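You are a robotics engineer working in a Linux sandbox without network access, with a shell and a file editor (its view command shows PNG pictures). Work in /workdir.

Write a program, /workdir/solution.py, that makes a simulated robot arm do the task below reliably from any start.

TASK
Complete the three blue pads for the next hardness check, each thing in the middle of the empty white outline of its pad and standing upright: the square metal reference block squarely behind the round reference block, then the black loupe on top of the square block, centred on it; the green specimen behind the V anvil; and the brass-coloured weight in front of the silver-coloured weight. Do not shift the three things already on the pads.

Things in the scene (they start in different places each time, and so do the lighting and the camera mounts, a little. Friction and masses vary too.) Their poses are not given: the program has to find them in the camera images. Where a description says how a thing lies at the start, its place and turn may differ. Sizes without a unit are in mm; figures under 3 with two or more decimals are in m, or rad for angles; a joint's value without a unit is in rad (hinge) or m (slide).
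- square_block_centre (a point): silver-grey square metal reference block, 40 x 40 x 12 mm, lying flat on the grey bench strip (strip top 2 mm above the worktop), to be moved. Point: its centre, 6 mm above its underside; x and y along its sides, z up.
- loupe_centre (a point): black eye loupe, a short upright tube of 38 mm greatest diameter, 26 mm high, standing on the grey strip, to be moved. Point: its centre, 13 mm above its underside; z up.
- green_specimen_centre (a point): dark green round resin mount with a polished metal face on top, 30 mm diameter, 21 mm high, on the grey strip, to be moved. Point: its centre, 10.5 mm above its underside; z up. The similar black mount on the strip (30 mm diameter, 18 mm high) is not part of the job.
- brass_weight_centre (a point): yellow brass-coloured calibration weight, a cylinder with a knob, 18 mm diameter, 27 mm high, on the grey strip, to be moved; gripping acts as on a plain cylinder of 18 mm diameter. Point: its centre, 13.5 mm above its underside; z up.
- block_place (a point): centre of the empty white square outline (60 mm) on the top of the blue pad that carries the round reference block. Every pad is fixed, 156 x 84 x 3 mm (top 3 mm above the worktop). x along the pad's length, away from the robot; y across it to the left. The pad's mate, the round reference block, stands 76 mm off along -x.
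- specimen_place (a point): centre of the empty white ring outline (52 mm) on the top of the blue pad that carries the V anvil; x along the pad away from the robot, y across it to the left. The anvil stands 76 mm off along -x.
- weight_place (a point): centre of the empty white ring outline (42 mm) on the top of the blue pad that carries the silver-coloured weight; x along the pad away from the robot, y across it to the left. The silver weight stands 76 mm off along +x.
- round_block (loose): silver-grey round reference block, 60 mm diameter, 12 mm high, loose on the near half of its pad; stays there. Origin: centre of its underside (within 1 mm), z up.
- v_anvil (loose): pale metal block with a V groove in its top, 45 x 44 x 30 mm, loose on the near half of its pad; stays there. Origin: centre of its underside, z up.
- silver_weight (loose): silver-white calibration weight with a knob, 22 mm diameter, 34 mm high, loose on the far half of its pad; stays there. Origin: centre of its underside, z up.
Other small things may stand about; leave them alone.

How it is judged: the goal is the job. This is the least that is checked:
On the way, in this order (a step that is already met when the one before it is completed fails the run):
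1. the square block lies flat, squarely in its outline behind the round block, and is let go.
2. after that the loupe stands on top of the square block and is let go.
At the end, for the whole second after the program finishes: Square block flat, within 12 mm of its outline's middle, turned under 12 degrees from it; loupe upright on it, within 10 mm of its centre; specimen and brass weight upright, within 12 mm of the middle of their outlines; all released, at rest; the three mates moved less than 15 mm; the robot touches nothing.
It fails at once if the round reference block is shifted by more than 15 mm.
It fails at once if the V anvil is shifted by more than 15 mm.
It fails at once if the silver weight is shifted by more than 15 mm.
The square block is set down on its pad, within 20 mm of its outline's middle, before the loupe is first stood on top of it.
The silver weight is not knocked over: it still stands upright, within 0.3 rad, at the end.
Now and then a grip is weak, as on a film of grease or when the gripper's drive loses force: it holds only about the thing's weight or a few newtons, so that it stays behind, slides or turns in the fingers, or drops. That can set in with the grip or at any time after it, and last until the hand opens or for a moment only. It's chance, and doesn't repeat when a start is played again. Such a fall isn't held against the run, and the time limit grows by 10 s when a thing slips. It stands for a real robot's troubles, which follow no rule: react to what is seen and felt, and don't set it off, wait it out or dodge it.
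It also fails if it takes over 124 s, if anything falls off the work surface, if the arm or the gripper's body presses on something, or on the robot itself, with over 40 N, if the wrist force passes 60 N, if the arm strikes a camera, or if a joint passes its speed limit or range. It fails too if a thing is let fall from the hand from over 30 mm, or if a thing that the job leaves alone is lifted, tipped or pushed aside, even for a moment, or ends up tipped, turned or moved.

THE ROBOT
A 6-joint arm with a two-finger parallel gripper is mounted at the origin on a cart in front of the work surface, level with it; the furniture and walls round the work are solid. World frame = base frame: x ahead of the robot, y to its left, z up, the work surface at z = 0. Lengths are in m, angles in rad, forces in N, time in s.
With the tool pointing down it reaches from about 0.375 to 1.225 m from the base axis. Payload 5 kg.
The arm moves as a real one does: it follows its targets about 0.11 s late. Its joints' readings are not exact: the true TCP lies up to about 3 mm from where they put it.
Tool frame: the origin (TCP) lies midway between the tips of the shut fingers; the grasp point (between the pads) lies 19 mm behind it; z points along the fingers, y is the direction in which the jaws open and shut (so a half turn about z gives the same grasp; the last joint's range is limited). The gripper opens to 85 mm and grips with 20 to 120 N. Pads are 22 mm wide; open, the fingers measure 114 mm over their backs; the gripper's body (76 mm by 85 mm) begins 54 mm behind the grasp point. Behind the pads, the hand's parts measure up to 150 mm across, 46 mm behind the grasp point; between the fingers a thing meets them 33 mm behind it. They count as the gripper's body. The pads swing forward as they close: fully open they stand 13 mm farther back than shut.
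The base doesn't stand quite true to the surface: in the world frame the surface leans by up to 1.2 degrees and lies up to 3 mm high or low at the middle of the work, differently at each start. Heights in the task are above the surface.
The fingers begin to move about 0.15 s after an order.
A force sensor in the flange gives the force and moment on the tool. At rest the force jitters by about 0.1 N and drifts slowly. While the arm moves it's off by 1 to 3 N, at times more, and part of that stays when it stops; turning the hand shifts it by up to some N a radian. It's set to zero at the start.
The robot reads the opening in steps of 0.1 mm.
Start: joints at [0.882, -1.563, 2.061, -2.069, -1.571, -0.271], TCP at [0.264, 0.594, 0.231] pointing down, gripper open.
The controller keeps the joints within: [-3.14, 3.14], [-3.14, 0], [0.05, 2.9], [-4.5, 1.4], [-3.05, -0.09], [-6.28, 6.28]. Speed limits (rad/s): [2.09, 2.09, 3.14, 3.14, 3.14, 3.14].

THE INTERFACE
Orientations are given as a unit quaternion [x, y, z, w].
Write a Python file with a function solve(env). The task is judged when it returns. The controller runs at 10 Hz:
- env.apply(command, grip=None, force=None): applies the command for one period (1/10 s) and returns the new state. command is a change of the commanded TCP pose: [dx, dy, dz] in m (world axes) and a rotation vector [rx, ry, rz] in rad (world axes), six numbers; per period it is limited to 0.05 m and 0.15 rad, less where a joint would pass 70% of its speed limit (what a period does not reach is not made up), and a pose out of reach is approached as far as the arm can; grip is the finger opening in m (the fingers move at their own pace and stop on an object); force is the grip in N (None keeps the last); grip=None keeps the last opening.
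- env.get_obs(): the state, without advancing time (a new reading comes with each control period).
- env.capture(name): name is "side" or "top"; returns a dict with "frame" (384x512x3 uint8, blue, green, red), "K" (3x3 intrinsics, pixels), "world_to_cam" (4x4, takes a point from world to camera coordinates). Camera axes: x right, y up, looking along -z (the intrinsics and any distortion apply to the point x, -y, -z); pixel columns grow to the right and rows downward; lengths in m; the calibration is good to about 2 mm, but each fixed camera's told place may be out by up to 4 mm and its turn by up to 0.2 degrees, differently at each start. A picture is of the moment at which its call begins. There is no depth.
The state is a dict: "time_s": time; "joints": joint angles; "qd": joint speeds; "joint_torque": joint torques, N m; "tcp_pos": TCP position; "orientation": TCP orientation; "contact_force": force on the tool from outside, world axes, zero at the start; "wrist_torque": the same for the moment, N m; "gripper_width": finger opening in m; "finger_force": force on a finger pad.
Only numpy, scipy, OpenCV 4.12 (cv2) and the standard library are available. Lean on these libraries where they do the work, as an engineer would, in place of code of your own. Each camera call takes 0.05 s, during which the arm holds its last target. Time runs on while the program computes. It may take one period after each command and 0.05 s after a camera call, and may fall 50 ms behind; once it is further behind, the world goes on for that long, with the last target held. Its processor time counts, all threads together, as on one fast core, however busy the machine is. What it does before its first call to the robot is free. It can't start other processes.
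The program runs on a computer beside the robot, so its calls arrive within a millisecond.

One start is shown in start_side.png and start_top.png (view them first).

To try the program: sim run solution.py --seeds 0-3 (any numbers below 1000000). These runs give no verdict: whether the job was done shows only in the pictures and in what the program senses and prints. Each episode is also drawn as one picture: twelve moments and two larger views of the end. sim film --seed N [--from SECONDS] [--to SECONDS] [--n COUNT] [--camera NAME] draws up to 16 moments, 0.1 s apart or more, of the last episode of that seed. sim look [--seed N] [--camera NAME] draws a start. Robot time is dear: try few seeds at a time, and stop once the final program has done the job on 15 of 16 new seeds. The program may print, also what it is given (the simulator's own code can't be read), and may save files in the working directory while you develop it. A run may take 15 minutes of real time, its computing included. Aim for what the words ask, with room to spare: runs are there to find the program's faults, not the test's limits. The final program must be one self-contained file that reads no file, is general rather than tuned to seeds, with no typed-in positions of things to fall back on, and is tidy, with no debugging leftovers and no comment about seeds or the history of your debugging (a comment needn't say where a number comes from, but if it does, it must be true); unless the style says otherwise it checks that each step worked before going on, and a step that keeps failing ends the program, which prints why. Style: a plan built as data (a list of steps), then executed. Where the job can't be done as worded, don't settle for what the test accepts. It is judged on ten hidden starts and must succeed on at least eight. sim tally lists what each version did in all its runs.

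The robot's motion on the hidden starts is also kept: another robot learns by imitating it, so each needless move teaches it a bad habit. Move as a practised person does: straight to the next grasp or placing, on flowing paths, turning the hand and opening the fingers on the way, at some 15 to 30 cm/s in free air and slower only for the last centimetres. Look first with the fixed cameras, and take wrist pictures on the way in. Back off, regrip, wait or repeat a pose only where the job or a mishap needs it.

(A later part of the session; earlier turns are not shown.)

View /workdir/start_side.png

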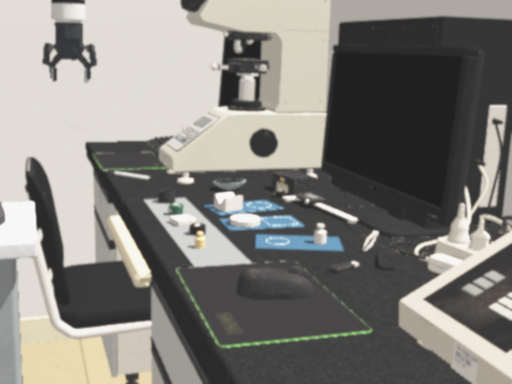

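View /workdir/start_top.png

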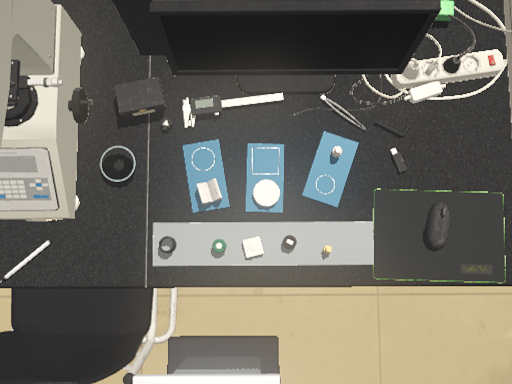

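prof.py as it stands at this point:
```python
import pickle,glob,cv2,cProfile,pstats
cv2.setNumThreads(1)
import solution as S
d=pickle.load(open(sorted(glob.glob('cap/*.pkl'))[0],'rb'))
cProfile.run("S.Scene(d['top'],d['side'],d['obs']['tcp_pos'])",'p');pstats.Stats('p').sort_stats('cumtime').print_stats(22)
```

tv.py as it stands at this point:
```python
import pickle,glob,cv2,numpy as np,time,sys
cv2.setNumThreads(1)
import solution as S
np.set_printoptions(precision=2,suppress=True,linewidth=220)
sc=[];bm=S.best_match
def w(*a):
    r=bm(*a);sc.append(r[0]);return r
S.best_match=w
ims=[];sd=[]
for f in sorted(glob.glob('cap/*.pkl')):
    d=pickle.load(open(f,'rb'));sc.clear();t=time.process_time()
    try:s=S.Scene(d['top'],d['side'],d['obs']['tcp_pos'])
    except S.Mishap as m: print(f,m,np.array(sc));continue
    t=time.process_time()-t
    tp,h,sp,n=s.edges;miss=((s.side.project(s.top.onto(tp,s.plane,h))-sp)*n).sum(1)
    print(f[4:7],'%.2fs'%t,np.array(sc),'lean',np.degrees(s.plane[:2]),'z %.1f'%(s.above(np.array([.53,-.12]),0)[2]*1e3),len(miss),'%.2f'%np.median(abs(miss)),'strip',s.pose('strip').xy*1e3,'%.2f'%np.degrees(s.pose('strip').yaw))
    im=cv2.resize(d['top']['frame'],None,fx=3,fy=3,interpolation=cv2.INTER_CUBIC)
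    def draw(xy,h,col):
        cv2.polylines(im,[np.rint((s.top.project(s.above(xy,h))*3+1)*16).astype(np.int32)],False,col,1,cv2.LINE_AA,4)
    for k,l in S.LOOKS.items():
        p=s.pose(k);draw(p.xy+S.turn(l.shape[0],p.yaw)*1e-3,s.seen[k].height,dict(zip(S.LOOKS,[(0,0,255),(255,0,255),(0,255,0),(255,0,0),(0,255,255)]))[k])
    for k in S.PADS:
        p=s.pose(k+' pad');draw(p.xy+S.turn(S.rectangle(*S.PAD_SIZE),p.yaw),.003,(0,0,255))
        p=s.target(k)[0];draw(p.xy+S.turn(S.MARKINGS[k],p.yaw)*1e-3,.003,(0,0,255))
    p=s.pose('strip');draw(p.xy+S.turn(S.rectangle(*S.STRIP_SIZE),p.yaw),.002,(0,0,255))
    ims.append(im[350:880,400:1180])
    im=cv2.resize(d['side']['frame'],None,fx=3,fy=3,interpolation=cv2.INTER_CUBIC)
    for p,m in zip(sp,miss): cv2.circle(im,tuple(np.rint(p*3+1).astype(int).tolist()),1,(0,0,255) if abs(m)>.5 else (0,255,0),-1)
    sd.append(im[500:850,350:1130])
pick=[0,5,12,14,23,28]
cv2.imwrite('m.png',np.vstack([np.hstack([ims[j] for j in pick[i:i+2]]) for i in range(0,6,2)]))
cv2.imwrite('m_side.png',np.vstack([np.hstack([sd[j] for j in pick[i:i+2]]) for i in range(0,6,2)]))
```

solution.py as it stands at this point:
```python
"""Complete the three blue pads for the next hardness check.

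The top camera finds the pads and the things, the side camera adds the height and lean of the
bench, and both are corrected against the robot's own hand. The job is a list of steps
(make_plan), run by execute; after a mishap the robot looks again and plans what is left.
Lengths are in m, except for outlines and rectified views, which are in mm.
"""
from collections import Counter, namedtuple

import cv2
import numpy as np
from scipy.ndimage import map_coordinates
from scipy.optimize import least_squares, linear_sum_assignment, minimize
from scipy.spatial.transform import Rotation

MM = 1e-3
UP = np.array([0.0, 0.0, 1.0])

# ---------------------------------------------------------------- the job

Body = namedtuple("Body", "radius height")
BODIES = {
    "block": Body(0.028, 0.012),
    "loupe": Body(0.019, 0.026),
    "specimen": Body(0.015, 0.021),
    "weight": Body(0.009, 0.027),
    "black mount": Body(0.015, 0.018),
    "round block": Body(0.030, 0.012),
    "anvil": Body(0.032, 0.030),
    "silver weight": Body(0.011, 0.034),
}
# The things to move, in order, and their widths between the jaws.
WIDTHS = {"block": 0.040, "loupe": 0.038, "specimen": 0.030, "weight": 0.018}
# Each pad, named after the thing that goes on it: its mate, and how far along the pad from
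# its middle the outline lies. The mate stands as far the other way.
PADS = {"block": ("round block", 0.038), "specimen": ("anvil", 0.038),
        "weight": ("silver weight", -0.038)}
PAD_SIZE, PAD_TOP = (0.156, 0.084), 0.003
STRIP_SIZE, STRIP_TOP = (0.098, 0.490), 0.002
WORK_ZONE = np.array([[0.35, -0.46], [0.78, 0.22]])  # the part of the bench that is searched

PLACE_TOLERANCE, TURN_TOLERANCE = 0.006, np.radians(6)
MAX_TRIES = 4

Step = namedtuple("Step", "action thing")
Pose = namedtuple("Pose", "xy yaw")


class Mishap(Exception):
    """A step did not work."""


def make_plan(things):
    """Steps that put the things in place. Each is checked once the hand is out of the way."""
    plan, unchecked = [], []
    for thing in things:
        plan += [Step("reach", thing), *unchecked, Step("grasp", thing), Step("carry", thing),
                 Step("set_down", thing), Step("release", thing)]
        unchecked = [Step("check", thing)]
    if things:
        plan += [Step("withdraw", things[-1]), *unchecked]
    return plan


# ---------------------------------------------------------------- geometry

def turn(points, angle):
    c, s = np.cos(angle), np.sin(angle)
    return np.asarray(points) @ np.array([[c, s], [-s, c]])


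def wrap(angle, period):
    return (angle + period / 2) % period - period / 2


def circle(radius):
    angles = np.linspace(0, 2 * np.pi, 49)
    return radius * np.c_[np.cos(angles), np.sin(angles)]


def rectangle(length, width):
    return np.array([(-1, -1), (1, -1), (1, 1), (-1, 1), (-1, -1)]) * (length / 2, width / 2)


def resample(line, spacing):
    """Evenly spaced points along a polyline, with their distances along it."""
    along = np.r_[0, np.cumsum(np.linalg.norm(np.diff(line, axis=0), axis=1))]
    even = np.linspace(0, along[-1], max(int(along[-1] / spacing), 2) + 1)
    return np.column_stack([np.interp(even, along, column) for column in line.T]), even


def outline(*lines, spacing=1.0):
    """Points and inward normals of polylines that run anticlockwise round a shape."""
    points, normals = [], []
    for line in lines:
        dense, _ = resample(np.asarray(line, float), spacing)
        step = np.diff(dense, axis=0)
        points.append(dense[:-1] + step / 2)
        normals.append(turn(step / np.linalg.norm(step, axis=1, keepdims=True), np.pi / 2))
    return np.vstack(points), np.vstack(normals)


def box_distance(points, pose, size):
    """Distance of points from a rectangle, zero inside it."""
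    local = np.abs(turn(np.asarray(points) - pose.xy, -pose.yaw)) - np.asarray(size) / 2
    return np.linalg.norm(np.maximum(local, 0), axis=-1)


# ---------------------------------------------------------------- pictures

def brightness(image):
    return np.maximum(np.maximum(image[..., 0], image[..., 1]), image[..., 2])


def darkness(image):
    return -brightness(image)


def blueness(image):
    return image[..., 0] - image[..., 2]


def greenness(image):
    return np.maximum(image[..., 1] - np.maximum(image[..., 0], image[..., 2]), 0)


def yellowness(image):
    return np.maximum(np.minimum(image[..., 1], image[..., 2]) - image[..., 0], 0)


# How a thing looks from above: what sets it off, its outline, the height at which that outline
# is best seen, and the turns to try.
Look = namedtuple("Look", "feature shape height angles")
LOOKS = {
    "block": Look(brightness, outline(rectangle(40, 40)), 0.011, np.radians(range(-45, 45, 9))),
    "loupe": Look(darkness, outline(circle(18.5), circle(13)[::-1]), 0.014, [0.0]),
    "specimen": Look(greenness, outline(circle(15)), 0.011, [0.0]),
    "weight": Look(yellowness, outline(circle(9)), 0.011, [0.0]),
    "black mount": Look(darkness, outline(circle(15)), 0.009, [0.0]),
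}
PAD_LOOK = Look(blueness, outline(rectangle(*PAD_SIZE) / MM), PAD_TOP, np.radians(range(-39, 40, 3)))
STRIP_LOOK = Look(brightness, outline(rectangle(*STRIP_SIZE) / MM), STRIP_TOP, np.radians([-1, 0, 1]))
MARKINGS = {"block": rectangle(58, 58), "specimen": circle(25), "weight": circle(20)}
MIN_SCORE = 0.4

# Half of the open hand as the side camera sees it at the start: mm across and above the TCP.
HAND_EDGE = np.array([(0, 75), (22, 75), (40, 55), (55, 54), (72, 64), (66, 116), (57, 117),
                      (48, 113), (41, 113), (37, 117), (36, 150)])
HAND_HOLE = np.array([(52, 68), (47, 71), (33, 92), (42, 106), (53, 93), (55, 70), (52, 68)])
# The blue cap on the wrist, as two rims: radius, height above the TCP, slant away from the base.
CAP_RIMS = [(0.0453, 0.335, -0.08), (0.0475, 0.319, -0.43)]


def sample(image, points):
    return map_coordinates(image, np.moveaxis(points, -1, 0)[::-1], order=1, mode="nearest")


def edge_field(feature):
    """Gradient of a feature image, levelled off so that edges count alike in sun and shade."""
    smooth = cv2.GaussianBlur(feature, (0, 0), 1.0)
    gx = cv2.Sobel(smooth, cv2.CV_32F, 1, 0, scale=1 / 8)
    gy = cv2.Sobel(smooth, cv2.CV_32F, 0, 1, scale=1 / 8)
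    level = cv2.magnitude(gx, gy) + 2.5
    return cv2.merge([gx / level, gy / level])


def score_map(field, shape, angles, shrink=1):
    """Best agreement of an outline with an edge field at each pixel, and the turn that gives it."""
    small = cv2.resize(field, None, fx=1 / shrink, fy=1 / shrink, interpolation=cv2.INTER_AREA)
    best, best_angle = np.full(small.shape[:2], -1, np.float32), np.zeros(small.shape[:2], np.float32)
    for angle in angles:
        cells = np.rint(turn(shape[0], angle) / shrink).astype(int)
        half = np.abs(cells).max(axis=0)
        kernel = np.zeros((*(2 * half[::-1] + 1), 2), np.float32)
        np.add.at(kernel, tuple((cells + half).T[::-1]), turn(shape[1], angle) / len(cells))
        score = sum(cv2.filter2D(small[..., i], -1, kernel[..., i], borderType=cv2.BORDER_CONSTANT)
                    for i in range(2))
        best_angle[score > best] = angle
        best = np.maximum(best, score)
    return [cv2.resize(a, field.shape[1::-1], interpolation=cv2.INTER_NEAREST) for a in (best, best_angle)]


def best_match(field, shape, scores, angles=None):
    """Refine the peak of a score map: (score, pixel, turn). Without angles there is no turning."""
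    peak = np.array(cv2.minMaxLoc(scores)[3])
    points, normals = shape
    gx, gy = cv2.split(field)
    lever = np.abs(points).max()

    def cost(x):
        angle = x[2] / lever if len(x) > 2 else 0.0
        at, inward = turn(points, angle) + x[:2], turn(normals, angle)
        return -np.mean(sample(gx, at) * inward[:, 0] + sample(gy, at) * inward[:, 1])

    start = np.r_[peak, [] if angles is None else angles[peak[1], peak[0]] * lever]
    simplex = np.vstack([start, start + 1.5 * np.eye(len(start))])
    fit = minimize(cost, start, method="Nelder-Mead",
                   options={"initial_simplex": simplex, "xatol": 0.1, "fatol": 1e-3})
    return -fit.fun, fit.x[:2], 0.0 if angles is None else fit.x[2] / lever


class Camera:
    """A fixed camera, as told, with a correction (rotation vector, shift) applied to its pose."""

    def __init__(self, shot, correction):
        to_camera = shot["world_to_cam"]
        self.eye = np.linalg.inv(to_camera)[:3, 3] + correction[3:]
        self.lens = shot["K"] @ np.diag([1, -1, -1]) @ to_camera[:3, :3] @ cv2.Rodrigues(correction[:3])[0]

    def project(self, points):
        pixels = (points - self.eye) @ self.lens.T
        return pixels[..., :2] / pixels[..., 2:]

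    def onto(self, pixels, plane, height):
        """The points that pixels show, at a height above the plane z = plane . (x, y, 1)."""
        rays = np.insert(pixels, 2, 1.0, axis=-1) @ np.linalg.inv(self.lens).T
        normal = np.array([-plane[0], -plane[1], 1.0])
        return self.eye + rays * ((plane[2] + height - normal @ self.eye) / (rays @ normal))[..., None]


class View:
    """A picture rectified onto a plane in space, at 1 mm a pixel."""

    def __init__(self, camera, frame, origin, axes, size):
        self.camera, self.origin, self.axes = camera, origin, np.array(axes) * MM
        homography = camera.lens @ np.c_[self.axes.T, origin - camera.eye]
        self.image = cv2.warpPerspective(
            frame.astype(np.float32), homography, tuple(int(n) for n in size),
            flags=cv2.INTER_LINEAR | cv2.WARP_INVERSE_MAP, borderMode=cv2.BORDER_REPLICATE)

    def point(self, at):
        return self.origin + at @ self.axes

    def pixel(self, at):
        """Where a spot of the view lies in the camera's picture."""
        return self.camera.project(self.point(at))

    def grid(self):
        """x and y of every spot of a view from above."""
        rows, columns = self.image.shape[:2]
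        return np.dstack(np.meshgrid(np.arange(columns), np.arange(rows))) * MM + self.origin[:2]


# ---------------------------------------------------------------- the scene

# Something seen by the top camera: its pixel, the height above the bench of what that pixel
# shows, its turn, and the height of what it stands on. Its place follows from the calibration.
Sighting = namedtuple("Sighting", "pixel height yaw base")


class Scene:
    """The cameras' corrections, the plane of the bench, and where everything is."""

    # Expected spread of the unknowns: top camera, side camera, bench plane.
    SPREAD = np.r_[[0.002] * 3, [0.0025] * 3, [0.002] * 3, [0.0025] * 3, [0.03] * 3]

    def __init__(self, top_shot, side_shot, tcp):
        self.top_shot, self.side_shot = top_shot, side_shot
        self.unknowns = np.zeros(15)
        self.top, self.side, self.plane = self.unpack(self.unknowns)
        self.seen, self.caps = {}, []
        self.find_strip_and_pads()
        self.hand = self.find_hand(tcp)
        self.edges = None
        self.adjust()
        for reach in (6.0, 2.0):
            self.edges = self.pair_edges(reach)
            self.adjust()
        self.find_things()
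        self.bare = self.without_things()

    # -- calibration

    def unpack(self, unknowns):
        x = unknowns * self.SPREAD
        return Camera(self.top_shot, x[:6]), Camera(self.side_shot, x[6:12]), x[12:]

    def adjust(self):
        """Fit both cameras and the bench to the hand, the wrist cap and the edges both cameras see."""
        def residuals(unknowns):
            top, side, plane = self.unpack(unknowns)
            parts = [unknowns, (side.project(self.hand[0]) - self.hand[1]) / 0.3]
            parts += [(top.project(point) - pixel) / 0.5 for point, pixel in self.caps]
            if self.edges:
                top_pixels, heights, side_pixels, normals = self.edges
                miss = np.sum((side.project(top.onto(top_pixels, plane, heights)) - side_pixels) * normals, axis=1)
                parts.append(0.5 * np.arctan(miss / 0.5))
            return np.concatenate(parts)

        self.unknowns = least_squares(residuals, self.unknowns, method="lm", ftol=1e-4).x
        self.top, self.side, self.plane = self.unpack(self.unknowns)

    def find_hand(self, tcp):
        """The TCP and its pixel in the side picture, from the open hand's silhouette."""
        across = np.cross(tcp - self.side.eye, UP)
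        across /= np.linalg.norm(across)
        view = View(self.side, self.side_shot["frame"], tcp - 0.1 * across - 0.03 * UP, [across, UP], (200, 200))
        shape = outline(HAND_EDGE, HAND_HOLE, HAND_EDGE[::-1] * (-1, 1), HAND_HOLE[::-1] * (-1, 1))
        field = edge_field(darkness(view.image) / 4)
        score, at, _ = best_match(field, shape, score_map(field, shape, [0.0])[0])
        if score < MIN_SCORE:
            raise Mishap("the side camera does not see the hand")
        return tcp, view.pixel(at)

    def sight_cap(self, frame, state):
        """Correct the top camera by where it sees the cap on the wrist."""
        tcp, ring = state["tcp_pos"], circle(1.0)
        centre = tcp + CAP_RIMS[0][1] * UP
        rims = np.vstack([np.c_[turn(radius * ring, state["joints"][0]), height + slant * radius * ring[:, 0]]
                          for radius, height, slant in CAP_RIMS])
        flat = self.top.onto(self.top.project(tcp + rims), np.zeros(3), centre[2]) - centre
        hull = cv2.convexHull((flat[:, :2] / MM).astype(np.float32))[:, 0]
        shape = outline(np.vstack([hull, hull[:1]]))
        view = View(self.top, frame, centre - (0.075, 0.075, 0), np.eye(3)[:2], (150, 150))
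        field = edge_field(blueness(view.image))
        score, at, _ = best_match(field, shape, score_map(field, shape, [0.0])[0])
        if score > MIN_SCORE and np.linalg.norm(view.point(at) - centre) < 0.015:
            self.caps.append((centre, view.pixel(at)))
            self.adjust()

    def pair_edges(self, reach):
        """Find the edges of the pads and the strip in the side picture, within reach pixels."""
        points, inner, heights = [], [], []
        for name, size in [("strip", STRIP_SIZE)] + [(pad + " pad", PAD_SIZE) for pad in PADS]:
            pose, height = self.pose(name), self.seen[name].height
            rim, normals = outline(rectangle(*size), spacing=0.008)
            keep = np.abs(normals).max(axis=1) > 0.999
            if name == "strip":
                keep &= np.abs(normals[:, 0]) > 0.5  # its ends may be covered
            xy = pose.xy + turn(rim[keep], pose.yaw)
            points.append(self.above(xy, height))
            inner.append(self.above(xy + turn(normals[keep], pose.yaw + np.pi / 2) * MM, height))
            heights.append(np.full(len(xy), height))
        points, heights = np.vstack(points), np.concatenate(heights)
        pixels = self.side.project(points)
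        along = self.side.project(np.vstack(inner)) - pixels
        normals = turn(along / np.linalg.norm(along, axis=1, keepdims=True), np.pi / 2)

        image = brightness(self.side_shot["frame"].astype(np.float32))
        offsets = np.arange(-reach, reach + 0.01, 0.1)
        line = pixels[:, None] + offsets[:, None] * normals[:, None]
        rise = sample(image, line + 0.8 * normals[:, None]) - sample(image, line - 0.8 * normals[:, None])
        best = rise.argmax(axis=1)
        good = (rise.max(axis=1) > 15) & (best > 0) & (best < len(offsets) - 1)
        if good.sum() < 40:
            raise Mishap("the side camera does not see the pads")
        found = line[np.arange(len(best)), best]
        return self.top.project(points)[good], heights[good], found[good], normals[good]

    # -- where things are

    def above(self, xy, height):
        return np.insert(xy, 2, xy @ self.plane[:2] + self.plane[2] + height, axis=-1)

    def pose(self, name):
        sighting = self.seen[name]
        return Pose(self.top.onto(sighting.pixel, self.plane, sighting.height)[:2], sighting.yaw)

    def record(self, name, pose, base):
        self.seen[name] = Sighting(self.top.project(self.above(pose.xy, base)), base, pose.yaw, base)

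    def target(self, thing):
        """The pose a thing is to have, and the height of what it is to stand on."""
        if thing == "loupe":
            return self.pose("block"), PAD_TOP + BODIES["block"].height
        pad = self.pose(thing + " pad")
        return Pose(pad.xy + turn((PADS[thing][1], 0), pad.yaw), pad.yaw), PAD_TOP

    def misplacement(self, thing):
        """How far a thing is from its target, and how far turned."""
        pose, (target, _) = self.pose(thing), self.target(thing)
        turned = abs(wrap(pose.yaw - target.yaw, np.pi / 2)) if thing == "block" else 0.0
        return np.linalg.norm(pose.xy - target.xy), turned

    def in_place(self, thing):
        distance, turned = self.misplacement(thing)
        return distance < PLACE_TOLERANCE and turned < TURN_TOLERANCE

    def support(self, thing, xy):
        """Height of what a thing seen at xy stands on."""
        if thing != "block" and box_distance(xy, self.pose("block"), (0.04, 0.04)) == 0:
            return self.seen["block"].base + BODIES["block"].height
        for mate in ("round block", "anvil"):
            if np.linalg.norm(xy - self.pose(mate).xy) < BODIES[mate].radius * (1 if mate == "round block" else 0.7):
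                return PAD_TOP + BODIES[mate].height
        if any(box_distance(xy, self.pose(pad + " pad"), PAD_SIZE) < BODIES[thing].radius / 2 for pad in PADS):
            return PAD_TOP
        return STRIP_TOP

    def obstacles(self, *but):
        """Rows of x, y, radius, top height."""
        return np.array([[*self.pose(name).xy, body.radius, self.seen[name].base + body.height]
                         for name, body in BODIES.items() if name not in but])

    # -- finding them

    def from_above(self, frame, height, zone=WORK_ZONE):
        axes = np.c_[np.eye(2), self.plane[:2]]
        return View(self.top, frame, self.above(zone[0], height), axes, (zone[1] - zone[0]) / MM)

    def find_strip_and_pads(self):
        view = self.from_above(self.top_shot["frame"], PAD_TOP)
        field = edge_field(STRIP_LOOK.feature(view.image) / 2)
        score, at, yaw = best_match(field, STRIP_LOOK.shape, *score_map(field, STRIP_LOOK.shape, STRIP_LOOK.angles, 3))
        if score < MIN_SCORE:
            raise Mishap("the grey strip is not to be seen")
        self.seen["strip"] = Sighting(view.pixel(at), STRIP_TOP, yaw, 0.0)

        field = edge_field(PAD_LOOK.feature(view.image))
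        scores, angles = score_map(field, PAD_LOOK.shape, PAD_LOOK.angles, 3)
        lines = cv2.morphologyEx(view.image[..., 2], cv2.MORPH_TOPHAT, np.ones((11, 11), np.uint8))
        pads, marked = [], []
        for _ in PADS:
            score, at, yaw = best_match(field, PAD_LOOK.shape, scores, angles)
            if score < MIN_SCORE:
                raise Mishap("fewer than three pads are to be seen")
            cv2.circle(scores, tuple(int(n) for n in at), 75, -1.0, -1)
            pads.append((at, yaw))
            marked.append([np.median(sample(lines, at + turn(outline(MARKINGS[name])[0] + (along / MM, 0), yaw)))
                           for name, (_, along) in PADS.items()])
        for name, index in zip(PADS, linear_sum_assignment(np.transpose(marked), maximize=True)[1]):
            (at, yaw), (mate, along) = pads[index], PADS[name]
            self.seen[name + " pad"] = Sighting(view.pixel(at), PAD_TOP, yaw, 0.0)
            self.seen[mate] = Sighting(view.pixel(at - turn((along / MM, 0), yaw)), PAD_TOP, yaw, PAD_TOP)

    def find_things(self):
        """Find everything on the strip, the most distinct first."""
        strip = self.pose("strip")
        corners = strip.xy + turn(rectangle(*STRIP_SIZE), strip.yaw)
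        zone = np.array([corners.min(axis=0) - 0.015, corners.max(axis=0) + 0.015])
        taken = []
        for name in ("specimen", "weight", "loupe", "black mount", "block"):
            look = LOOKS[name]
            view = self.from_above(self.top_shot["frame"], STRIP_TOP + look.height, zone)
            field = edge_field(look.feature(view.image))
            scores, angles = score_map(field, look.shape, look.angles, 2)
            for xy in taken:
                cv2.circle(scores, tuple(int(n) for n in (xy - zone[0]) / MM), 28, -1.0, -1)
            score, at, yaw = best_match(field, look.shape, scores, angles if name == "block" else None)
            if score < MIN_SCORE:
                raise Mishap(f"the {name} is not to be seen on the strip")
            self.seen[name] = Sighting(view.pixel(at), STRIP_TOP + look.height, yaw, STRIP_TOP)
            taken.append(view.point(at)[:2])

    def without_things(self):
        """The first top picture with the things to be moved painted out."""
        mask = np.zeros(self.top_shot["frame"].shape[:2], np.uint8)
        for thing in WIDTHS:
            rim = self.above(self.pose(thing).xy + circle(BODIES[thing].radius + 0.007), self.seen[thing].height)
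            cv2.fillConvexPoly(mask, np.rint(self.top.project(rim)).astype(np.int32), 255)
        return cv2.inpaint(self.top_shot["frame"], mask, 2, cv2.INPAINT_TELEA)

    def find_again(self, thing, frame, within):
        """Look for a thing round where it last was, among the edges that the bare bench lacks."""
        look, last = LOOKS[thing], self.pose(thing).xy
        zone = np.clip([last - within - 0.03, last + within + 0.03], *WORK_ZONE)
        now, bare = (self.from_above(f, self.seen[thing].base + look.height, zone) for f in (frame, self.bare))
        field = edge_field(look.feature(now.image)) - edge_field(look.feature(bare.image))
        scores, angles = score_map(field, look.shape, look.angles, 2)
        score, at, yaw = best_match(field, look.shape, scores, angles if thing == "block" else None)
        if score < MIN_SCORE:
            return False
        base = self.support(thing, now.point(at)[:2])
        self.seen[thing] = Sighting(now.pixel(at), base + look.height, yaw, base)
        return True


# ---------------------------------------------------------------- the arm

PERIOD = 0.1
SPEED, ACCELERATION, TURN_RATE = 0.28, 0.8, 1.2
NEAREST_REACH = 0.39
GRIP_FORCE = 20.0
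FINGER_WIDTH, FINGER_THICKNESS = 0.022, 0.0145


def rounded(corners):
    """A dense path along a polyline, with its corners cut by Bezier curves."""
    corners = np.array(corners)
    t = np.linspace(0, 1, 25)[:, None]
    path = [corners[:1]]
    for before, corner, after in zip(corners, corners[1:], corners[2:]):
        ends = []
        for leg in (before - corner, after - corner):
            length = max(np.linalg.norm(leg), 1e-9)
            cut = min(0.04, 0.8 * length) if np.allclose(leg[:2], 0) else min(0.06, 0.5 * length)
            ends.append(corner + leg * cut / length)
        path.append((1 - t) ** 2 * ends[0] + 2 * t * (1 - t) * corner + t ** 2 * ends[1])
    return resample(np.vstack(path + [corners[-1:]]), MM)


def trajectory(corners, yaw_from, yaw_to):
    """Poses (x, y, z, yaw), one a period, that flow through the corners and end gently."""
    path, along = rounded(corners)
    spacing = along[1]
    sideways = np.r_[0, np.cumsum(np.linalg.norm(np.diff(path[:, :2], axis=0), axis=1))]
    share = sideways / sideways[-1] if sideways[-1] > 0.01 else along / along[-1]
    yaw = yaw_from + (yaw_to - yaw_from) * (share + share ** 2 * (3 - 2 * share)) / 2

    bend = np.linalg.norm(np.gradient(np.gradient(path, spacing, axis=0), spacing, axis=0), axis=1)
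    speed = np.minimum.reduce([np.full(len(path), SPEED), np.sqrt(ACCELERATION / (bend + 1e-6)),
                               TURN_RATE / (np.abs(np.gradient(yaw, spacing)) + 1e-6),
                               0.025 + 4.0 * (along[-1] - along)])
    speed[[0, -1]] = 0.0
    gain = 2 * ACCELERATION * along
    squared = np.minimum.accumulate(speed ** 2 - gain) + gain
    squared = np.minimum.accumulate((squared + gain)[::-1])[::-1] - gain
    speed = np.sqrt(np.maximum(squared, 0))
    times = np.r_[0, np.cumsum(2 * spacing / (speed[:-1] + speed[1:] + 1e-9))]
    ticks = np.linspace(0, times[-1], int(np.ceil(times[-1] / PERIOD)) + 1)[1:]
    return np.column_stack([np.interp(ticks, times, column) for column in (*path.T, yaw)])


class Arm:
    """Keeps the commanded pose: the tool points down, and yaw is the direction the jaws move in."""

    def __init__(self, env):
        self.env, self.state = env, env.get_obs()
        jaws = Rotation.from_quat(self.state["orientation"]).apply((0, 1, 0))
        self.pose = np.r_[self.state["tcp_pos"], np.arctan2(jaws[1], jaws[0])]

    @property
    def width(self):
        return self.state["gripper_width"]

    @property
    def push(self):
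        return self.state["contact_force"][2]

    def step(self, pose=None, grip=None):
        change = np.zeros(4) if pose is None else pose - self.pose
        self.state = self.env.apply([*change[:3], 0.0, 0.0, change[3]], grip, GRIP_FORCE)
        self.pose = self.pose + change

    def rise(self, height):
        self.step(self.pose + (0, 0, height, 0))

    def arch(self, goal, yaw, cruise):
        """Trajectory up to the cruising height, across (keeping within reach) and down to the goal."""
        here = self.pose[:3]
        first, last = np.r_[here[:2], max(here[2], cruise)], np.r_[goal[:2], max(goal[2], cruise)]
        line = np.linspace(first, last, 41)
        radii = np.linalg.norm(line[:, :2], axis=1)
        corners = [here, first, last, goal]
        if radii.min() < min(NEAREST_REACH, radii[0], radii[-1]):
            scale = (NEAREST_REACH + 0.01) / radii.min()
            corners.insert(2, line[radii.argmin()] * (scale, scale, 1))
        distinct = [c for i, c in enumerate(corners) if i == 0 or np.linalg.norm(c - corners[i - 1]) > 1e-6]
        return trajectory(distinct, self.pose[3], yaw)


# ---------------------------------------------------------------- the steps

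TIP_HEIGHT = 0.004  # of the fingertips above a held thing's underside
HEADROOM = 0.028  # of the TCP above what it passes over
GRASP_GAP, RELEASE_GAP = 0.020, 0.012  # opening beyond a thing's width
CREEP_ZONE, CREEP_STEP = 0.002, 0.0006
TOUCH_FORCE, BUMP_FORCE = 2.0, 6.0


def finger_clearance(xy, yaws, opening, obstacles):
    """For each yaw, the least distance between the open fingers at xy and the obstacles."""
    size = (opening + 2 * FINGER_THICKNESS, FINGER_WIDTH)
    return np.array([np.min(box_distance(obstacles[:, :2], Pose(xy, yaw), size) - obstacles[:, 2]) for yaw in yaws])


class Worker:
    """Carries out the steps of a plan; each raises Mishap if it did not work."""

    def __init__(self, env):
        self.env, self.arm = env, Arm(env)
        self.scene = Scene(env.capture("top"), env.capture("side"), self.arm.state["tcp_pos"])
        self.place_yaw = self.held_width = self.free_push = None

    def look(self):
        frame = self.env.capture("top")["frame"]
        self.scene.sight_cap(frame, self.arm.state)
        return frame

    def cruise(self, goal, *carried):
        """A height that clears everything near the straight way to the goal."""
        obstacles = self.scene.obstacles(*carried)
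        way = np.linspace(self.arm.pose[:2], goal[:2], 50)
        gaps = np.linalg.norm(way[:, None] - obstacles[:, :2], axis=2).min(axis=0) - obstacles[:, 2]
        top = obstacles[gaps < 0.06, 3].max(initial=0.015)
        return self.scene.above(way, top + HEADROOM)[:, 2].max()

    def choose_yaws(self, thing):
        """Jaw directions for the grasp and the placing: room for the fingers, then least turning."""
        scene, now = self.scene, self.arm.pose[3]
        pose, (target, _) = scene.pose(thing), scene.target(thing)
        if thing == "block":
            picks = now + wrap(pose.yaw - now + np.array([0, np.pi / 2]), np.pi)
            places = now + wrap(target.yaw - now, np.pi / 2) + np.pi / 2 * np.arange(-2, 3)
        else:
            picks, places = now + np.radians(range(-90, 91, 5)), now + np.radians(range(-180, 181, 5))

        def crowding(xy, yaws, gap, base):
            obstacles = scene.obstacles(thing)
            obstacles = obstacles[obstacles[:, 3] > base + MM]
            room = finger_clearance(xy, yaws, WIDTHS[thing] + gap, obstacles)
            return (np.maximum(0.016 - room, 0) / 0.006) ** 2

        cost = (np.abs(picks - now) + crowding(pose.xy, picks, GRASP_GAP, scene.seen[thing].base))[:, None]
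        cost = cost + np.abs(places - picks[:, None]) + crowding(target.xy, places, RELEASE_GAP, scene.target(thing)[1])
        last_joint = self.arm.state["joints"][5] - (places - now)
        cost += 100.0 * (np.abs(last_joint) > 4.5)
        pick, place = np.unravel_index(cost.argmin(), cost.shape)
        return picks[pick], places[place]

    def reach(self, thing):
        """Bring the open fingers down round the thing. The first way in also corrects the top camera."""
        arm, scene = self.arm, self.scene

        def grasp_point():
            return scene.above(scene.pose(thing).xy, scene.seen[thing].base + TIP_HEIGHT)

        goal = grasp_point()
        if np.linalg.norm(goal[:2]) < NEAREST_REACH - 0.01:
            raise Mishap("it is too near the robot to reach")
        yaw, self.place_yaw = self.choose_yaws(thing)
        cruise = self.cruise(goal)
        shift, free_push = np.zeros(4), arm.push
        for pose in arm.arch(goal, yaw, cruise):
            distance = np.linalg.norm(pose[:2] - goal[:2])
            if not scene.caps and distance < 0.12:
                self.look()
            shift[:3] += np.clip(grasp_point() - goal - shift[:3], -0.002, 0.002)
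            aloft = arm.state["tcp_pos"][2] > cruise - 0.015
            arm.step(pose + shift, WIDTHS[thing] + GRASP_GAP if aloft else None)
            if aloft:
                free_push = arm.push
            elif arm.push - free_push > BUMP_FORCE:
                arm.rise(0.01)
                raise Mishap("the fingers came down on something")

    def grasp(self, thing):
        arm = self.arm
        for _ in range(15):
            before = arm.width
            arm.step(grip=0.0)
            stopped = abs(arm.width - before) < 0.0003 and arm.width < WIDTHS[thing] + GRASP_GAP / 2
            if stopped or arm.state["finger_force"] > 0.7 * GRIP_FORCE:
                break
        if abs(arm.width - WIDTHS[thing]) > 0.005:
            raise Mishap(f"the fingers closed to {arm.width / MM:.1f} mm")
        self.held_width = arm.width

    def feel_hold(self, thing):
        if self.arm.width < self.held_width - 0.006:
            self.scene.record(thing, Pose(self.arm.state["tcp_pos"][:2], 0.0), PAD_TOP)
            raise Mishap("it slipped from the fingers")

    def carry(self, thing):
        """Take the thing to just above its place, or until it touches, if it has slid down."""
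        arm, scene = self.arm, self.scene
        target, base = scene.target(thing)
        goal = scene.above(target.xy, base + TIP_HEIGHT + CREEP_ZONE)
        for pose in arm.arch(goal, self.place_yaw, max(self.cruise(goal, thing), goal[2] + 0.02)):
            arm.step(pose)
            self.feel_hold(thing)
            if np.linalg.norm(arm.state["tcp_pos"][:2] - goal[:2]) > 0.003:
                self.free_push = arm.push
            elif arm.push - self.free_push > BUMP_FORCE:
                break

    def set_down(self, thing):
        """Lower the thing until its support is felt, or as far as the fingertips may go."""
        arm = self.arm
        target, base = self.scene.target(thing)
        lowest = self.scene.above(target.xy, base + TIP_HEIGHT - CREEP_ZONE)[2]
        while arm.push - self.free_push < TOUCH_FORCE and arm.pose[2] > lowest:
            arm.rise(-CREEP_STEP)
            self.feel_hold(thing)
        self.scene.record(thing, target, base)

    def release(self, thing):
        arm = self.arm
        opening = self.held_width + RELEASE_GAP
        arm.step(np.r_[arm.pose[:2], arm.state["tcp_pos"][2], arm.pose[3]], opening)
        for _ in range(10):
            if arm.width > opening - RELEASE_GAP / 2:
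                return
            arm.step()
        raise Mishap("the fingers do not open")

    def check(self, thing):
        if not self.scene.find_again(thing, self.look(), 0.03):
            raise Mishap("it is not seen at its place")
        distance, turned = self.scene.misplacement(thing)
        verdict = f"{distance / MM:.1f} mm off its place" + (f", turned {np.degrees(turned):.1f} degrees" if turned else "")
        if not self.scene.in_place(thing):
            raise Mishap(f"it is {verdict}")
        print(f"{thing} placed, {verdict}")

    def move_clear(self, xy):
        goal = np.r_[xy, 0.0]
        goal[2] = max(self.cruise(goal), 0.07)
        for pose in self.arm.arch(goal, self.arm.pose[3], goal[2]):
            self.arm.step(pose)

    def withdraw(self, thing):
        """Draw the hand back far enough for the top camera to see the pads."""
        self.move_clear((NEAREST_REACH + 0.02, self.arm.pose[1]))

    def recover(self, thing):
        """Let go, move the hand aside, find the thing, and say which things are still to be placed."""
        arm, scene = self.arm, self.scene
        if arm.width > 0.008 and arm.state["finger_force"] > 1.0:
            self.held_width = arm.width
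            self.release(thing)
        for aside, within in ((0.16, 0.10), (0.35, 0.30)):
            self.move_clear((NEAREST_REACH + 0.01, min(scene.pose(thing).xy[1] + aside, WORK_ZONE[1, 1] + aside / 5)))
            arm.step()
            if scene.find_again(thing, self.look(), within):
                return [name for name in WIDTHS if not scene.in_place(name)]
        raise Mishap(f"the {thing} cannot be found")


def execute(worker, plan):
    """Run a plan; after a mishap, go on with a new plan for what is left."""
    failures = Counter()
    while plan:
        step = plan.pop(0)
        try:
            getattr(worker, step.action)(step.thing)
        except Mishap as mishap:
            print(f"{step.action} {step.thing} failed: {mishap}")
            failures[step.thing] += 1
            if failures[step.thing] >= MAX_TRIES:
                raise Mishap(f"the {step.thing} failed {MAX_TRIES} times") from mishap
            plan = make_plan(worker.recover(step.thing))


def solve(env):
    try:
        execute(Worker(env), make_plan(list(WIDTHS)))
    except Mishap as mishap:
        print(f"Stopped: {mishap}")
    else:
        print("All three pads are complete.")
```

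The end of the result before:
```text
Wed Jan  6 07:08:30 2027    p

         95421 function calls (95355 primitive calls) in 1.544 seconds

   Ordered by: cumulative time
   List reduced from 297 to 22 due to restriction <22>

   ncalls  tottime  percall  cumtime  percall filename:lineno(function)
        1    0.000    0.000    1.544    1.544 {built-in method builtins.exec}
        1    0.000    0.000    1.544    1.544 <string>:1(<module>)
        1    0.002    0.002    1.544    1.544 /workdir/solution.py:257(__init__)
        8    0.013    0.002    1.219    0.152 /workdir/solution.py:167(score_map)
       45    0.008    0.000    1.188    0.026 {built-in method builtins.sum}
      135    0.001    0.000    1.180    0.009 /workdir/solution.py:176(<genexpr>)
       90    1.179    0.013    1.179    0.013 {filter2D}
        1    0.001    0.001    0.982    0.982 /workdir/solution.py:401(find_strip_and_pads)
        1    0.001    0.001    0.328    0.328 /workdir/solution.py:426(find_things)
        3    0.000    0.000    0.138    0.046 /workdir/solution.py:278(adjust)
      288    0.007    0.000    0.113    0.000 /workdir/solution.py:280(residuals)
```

```bash
cd /workdir; python3 - <<'E'
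s=open('solution.py').read()
a=s.index("def score_map");b=s.index("def best_match")
s=s[:a]+'''def score_map(field, shape, angles, shrink=1):
    """Best agreement of an outline with an edge field at each pixel, and the turn that gives it."""
    small = cv2.resize(field, None, fx=1 / shrink, fy=1 / shrink, interpolation=cv2.INTER_AREA)
    rows, columns = small.shape[:2]
    margin = int(np.abs(shape[0]).max() / shrink)
    size = (fft.next_fast_len(rows + margin), fft.next_fast_len(columns + margin))
    spectrum = fft.fft2(small[..., 0] + 1j * small[..., 1], size)
    best, best_angle = np.full((rows, columns), -1, np.float32), np.zeros((rows, columns), np.float32)
    for angle in angles:
        cells = np.rint(turn(shape[0], angle) / shrink).astype(int)
        normals = turn(shape[1], angle) / len(cells)
        kernel = np.zeros(size, np.complex64)
        np.add.at(kernel, (cells[:, 1] % size[0], cells[:, 0] % size[1]), normals[:, 0] + 1j * normals[:, 1])
        score = fft.ifft2(spectrum * fft.fft2(kernel).conj()).real[:rows, :columns]
        best_angle[score > best] = angle
        best = np.maximum(best, score)
    return [cv2.resize(a, field.shape[1::-1], interpolation=cv2.INTER_NEAREST) for a in (best, best_angle)]


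'''+s[b:]
s=s.replace("from scipy.ndimage","from scipy import fft\nfrom scipy.ndimage")
s=s.replace('rectangle(58, 58), "specimen": circle(25), "weight": circle(20)','rectangle(61, 61), "specimen": circle(26.5), "weight": circle(21.5)')
a=s.index("        points, inner, heights = [], [], []");b=s.index("        image = brightness(self.side_shot")
s=s[:a]+'''        xy, inward, heights = [], [], []
        for name, size in [("strip", STRIP_SIZE)] + [(pad + " pad", PAD_SIZE) for pad in PADS]:
            pose = self.pose(name)
            rim, normals = outline(rectangle(*size), spacing=0.008)
            keep = np.abs(normals).max(axis=1) > 0.999
            if name == "strip":
                keep &= np.abs(normals[:, 0]) > 0.5  # its ends may be covered
            xy.append(pose.xy + turn(rim[keep], pose.yaw))
            inward.append(turn(normals[keep], pose.yaw))
            # On the sides that face the camera, the edge seen is the lower one.
            facing = np.sum((xy[-1] - self.side.eye[:2]) * inward[-1], axis=1) > 0
            heights.append(np.where(facing, 0.0, self.seen[name].height))
        xy, inward, heights = (np.concatenate(part) for part in (xy, inward, heights))
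        points = self.above(xy, heights)
        pixels = self.side.project(points)
        along = self.side.project(self.above(xy + turn(inward, np.pi / 2) * MM, heights)) - pixels
        normals = turn(along / np.linalg.norm(along, axis=1, keepdims=True), np.pi / 2)

'''+s[b:]
s=s.replace("rays = np.insert(pixels, 2, 1.0, axis=-1) @ np.linalg.inv(self.lens).T","inverse = np.linalg.inv(self.lens)\n        rays = pixels @ inverse[:, :2].T + inverse[:, 2]")
s=s.replace('''
    def grid(self):
        """x and y of every spot of a view from above."""
        rows, columns = self.image.shape[:2]
        return np.dstack(np.meshgrid(np.arange(columns), np.arange(rows))) * MM + self.origin[:2]
''','')
open('solution.py','w').write(s)
s=open('tv.py').read()
s=s.replace("ims=[];","cl={};ims=[];").replace("    print(f[4:7]","""    X=s.top.onto(tp,s.plane,h)
    for x,hh,nn,m in zip(X,h,n,miss): cl.setdefault((bool(x[0]<.492),float(hh),bool(abs(nn[0])>.35)),[]).append(m)
    print(f[4:7]""")+"for k,v in cl.items(): print(k,len(v),np.percentile(v,[25,50,75]))\n"
open('tv.py','w').write(s)
E
OMP_NUM_THREADS=1 python3 tv.py;OMP_NUM_THREADS=1 python3 prof.py | cut -c1-140|head -20
```

```text
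000 0.30s [0.85 0.87 0.86 0.86 0.6  0.72 0.83 0.91 0.91 0.81] lean [-0.4  0.6] z 0.8 262 0.18 strip [ 433.84 -121.83] -0.21
001 0.31s [0.85 0.87 0.87 0.87 0.64 0.76 0.82 0.9  0.89 0.85] lean [-1.04 -0.01] z -1.1 268 0.16 strip [ 435.16 -122.71] 0.00
002 0.31s [0.85 0.87 0.87 0.86 0.63 0.74 0.82 0.88 0.87 0.82] lean [0.29 0.7 ] z -1.0 269 0.22 strip [ 436.45 -122.34] -0.17
003 0.25s [0.86 0.85 0.85 0.85 0.58 0.73 0.83 0.92 0.92 0.81] lean [0.91 0.18] z -0.5 262 0.22 strip [ 433.41 -126.4 ] 0.03
004 0.29s [0.87 0.88 0.88 0.88 0.59 0.75 0.82 0.93 0.92 0.75] lean [-0.81 -0.3 ] z 0.9 276 0.28 strip [ 434.97 -124.98] -0.22
005 0.24s [0.87 0.86 0.86 0.87 0.58 0.77 0.83 0.92 0.92 0.75] lean [0.06 0.89] z -0.9 269 0.25 strip [ 434.86 -123.85] -0.23
006 0.29s [0.85 0.85 0.83 0.85 0.62 0.71 0.8  0.9  0.9  0.71] lean [-0.83  0.17] z 4.4 273 0.19 strip [ 434.8  -123.85] 0.00
007 0.27s [0.86 0.86 0.86 0.87 0.56 0.74 0.81 0.92 0.92 0.75] lean [0.5  0.79] z 1.7 275 0.18 strip [ 435.01 -122.43] 0.01
008 0.34s [0.87 0.86 0.86 0.86 0.59 0.78 0.82 0.92 0.92 0.7 ] lean [-0.61 -0.19] z 0.0 264 0.19 strip [ 434.61 -125.38] -0.03
009 0.32s [0.87 0.86 0.86 0.86 0.55 0.75 0.83 0.91 0.9  0.8 ] lean [-0.93 -0.38] z -2.7 267 0.22 strip [ 435.66 -121.27] -0.12
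010 0.31s [0.83 0.85 0.86 0.85 0.62 0.69 0.82 0.89 0.89 0.83] lean [-1.11  0.35] z 1.1 262 0.27 strip [ 434.47 -121.57] -0.15
011 0.32s [0.84 0.88 0.88 0.88 0.61 0.74 0.83 0.88 0.9  0.85] lean [ 0.11 -0.48] z -1.7 257 0.24 strip [ 435.   -126.91] 0.00
012 0.27s [0.83 0.89 0.85 0.85 0.59 0.66 0.82 0.88 0.88 0.86] lean [0.44 0.53] z 1.0 240 0.26 strip [ 433.6  -125.62] -0.18
013 0.31s [0.86 0.88 0.88 0.88 0.61 0.73 0.82 0.91 0.9  0.84] lean [-0.41 -0.46] z 1.1 260 0.25 strip [ 435.07 -125.79] -0.01
014 0.27s [0.86 0.86 0.86 0.86 0.6  0.73 0.83 0.92 0.92 0.8 ] lean [ 0.2  -1.03] z 4.0 263 0.20 strip [ 432.59 -129.98] 0.08
015 0.26s [0.82 0.86 0.87 0.87 0.6  0.74 0.83 0.87 0.87 0.86] lean [-0.07 -0.54] z 3.6 274 0.18 strip [ 434.55 -127.93] -0.18
016 0.26s [0.85 0.84 0.84 0.82 0.57 0.7  0.81 0.92 0.91 0.69] lean [-0.28  0.2 ] z 2.2 261 0.24 strip [ 436.56 -121.29] -0.17
017 0.30s [0.86 0.86 0.86 0.86 0.62 0.76 0.83 0.92 0.92 0.68] lean [ 0.14 -0.81] z -1.0 268 0.20 strip [ 432.4  -127.23] -0.07
018 0.36s [0.84 0.87 0.87 0.87 0.61 0.71 0.82 0.87 0.89 0.85] lean [-0.09  0.93] z -1.5 259 0.18 strip [ 434.56 -122.42] -0.03
019 0.35s [0.84 0.87 0.88 0.87 0.59 0.72 0.82 0.85 0.89 0.87] lean [-0.38  0.5 ] z 0.6 271 0.20 strip [ 437.27 -119.93] 0.00
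020 0.33s [0.86 0.88 0.87 0.87 0.62 0.73 0.83 0.91 0.9  0.83] lean [ 0.07 -0.81] z 0.9 269 0.24 strip [ 435.56 -126.04] 0.00
021 0.30s [0.85 0.88 0.87 0.87 0.55 0.72 0.84 0.88 0.88 0.81] lean [-0.65  0.33] z -1.1 277 0.20 strip [ 434.8  -123.54] 0.01
022 0.28s [0.86 0.86 0.86 0.85 0.6  0.73 0.82 0.9  0.89 0.83] lean [-0.46 -0.21] z 0.1 268 0.19 strip [ 434.12 -124.61] 0.01
023 0.28s [0.82 0.85 0.84 0.83 0.63 0.75 0.81 0.85 0.85 0.85] lean [-0.47 -1.03] z 0.3 251 0.21 strip [ 433.58 -127.2 ] 0.17
024 0.39s [0.85 0.87 0.86 0.87 0.61 0.68 0.83 0.89 0.89 0.75] lean [-0.22  0.46] z -2.6 264 0.16 strip [ 436.22 -118.91] 0.02
025 0.34s [0.85 0.88 0.88 0.88 0.63 0.73 0.83 0.9  0.9  0.83] lean [-0.52 -0.31] z -1.2 264 0.18 strip [ 434.44 -123.75] 0.06
026 0.45s [0.84 0.88 0.87 0.87 0.64 0.75 0.83 0.86 0.87 0.86] lean [-0.52  0.29] z 2.7 277 0.25 strip [ 433.72 -127.22] -0.18
027 0.33s [0.84 0.84 0.86 0.85 0.64 0.72 0.81 0.83 0.84 0.83] lean [-0.75 -0.74] z -2.0 270 0.18 strip [ 434.94 -123.9 ] 0.16
028 0.34s [0.78 0.85 0.85 0.82 0.59 0.68 0.78 0.82 0.86 0.85] lean [ 0.99 -0.56] z -3.3 258 0.18 strip [ 435.28 -122.82] 0.00
029 0.36s [0.83 0.88 0.88 0.87 0.62 0.72 0.83 0.88 0.88 0.87] lean [-0.47  0.37] z -1.8 259 0.16 strip [ 434.79 -123.95] -0.00
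030 0.47s [0.82 0.87 0.87 0.86 0.64 0.71 0.81 0.89 0.89 0.83] lean [-0.11 -0.5 ] z -0.9 256 0.18 strip [ 432.25 -129.35] 0.15
031 0.36s [0.86 0.85 0.86 0.85 0.6  0.75 0.83 0.92 0.91 0.75] lean [-0.   -0.45] z -2.3 265 0.26 strip [ 432.96 -125.56] -0.01
(True, 0.002, True) 1823 [-0.5  -0.36 -0.21]
(True, 0.0, True) 1952 [-0.22 -0.12 -0.01]
(False, 0.0, False) 1680 [-0.3  -0.1   0.06]
(False, 0.003, True) 815 [-0.12  0.05  0.2 ]
(False, 0.003, False) 1366 [-0.28 -0.08  0.12]
(False, 0.0, True) 842 [-0.3  -0.15 -0.01]
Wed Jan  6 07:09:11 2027    p

         82213 function calls (82142 primitive calls) in 0.377 seconds

   Ordered by: cumulative time
   List reduced from 324 to 22 due to restriction <22>

   ncalls  tottime  percall  cumtime  percall filename:lineno(function)
        1    0.000    0.000    0.377    0.377 {built-in method builtins.exec}
        1    0.000    0.000    0.377    0.377 <string>:1(<module>)
        1    0.001    0.001    0.377    0.377 /workdir/solution.py:257(__init__)
        1    0.001    0.001    0.163    0.163 /workdir/solution.py:403(find_strip_and_pads)
        3    0.000    0.000    0.109    0.036 /workdir/solution.py:278(adjust)
       10    0.001    0.000    0.098    0.010 /workdir/solution.py:187(best_match)
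        8    0.019    0.002    0.095    0.012 /workdir/solution.py:168(score_map)
```

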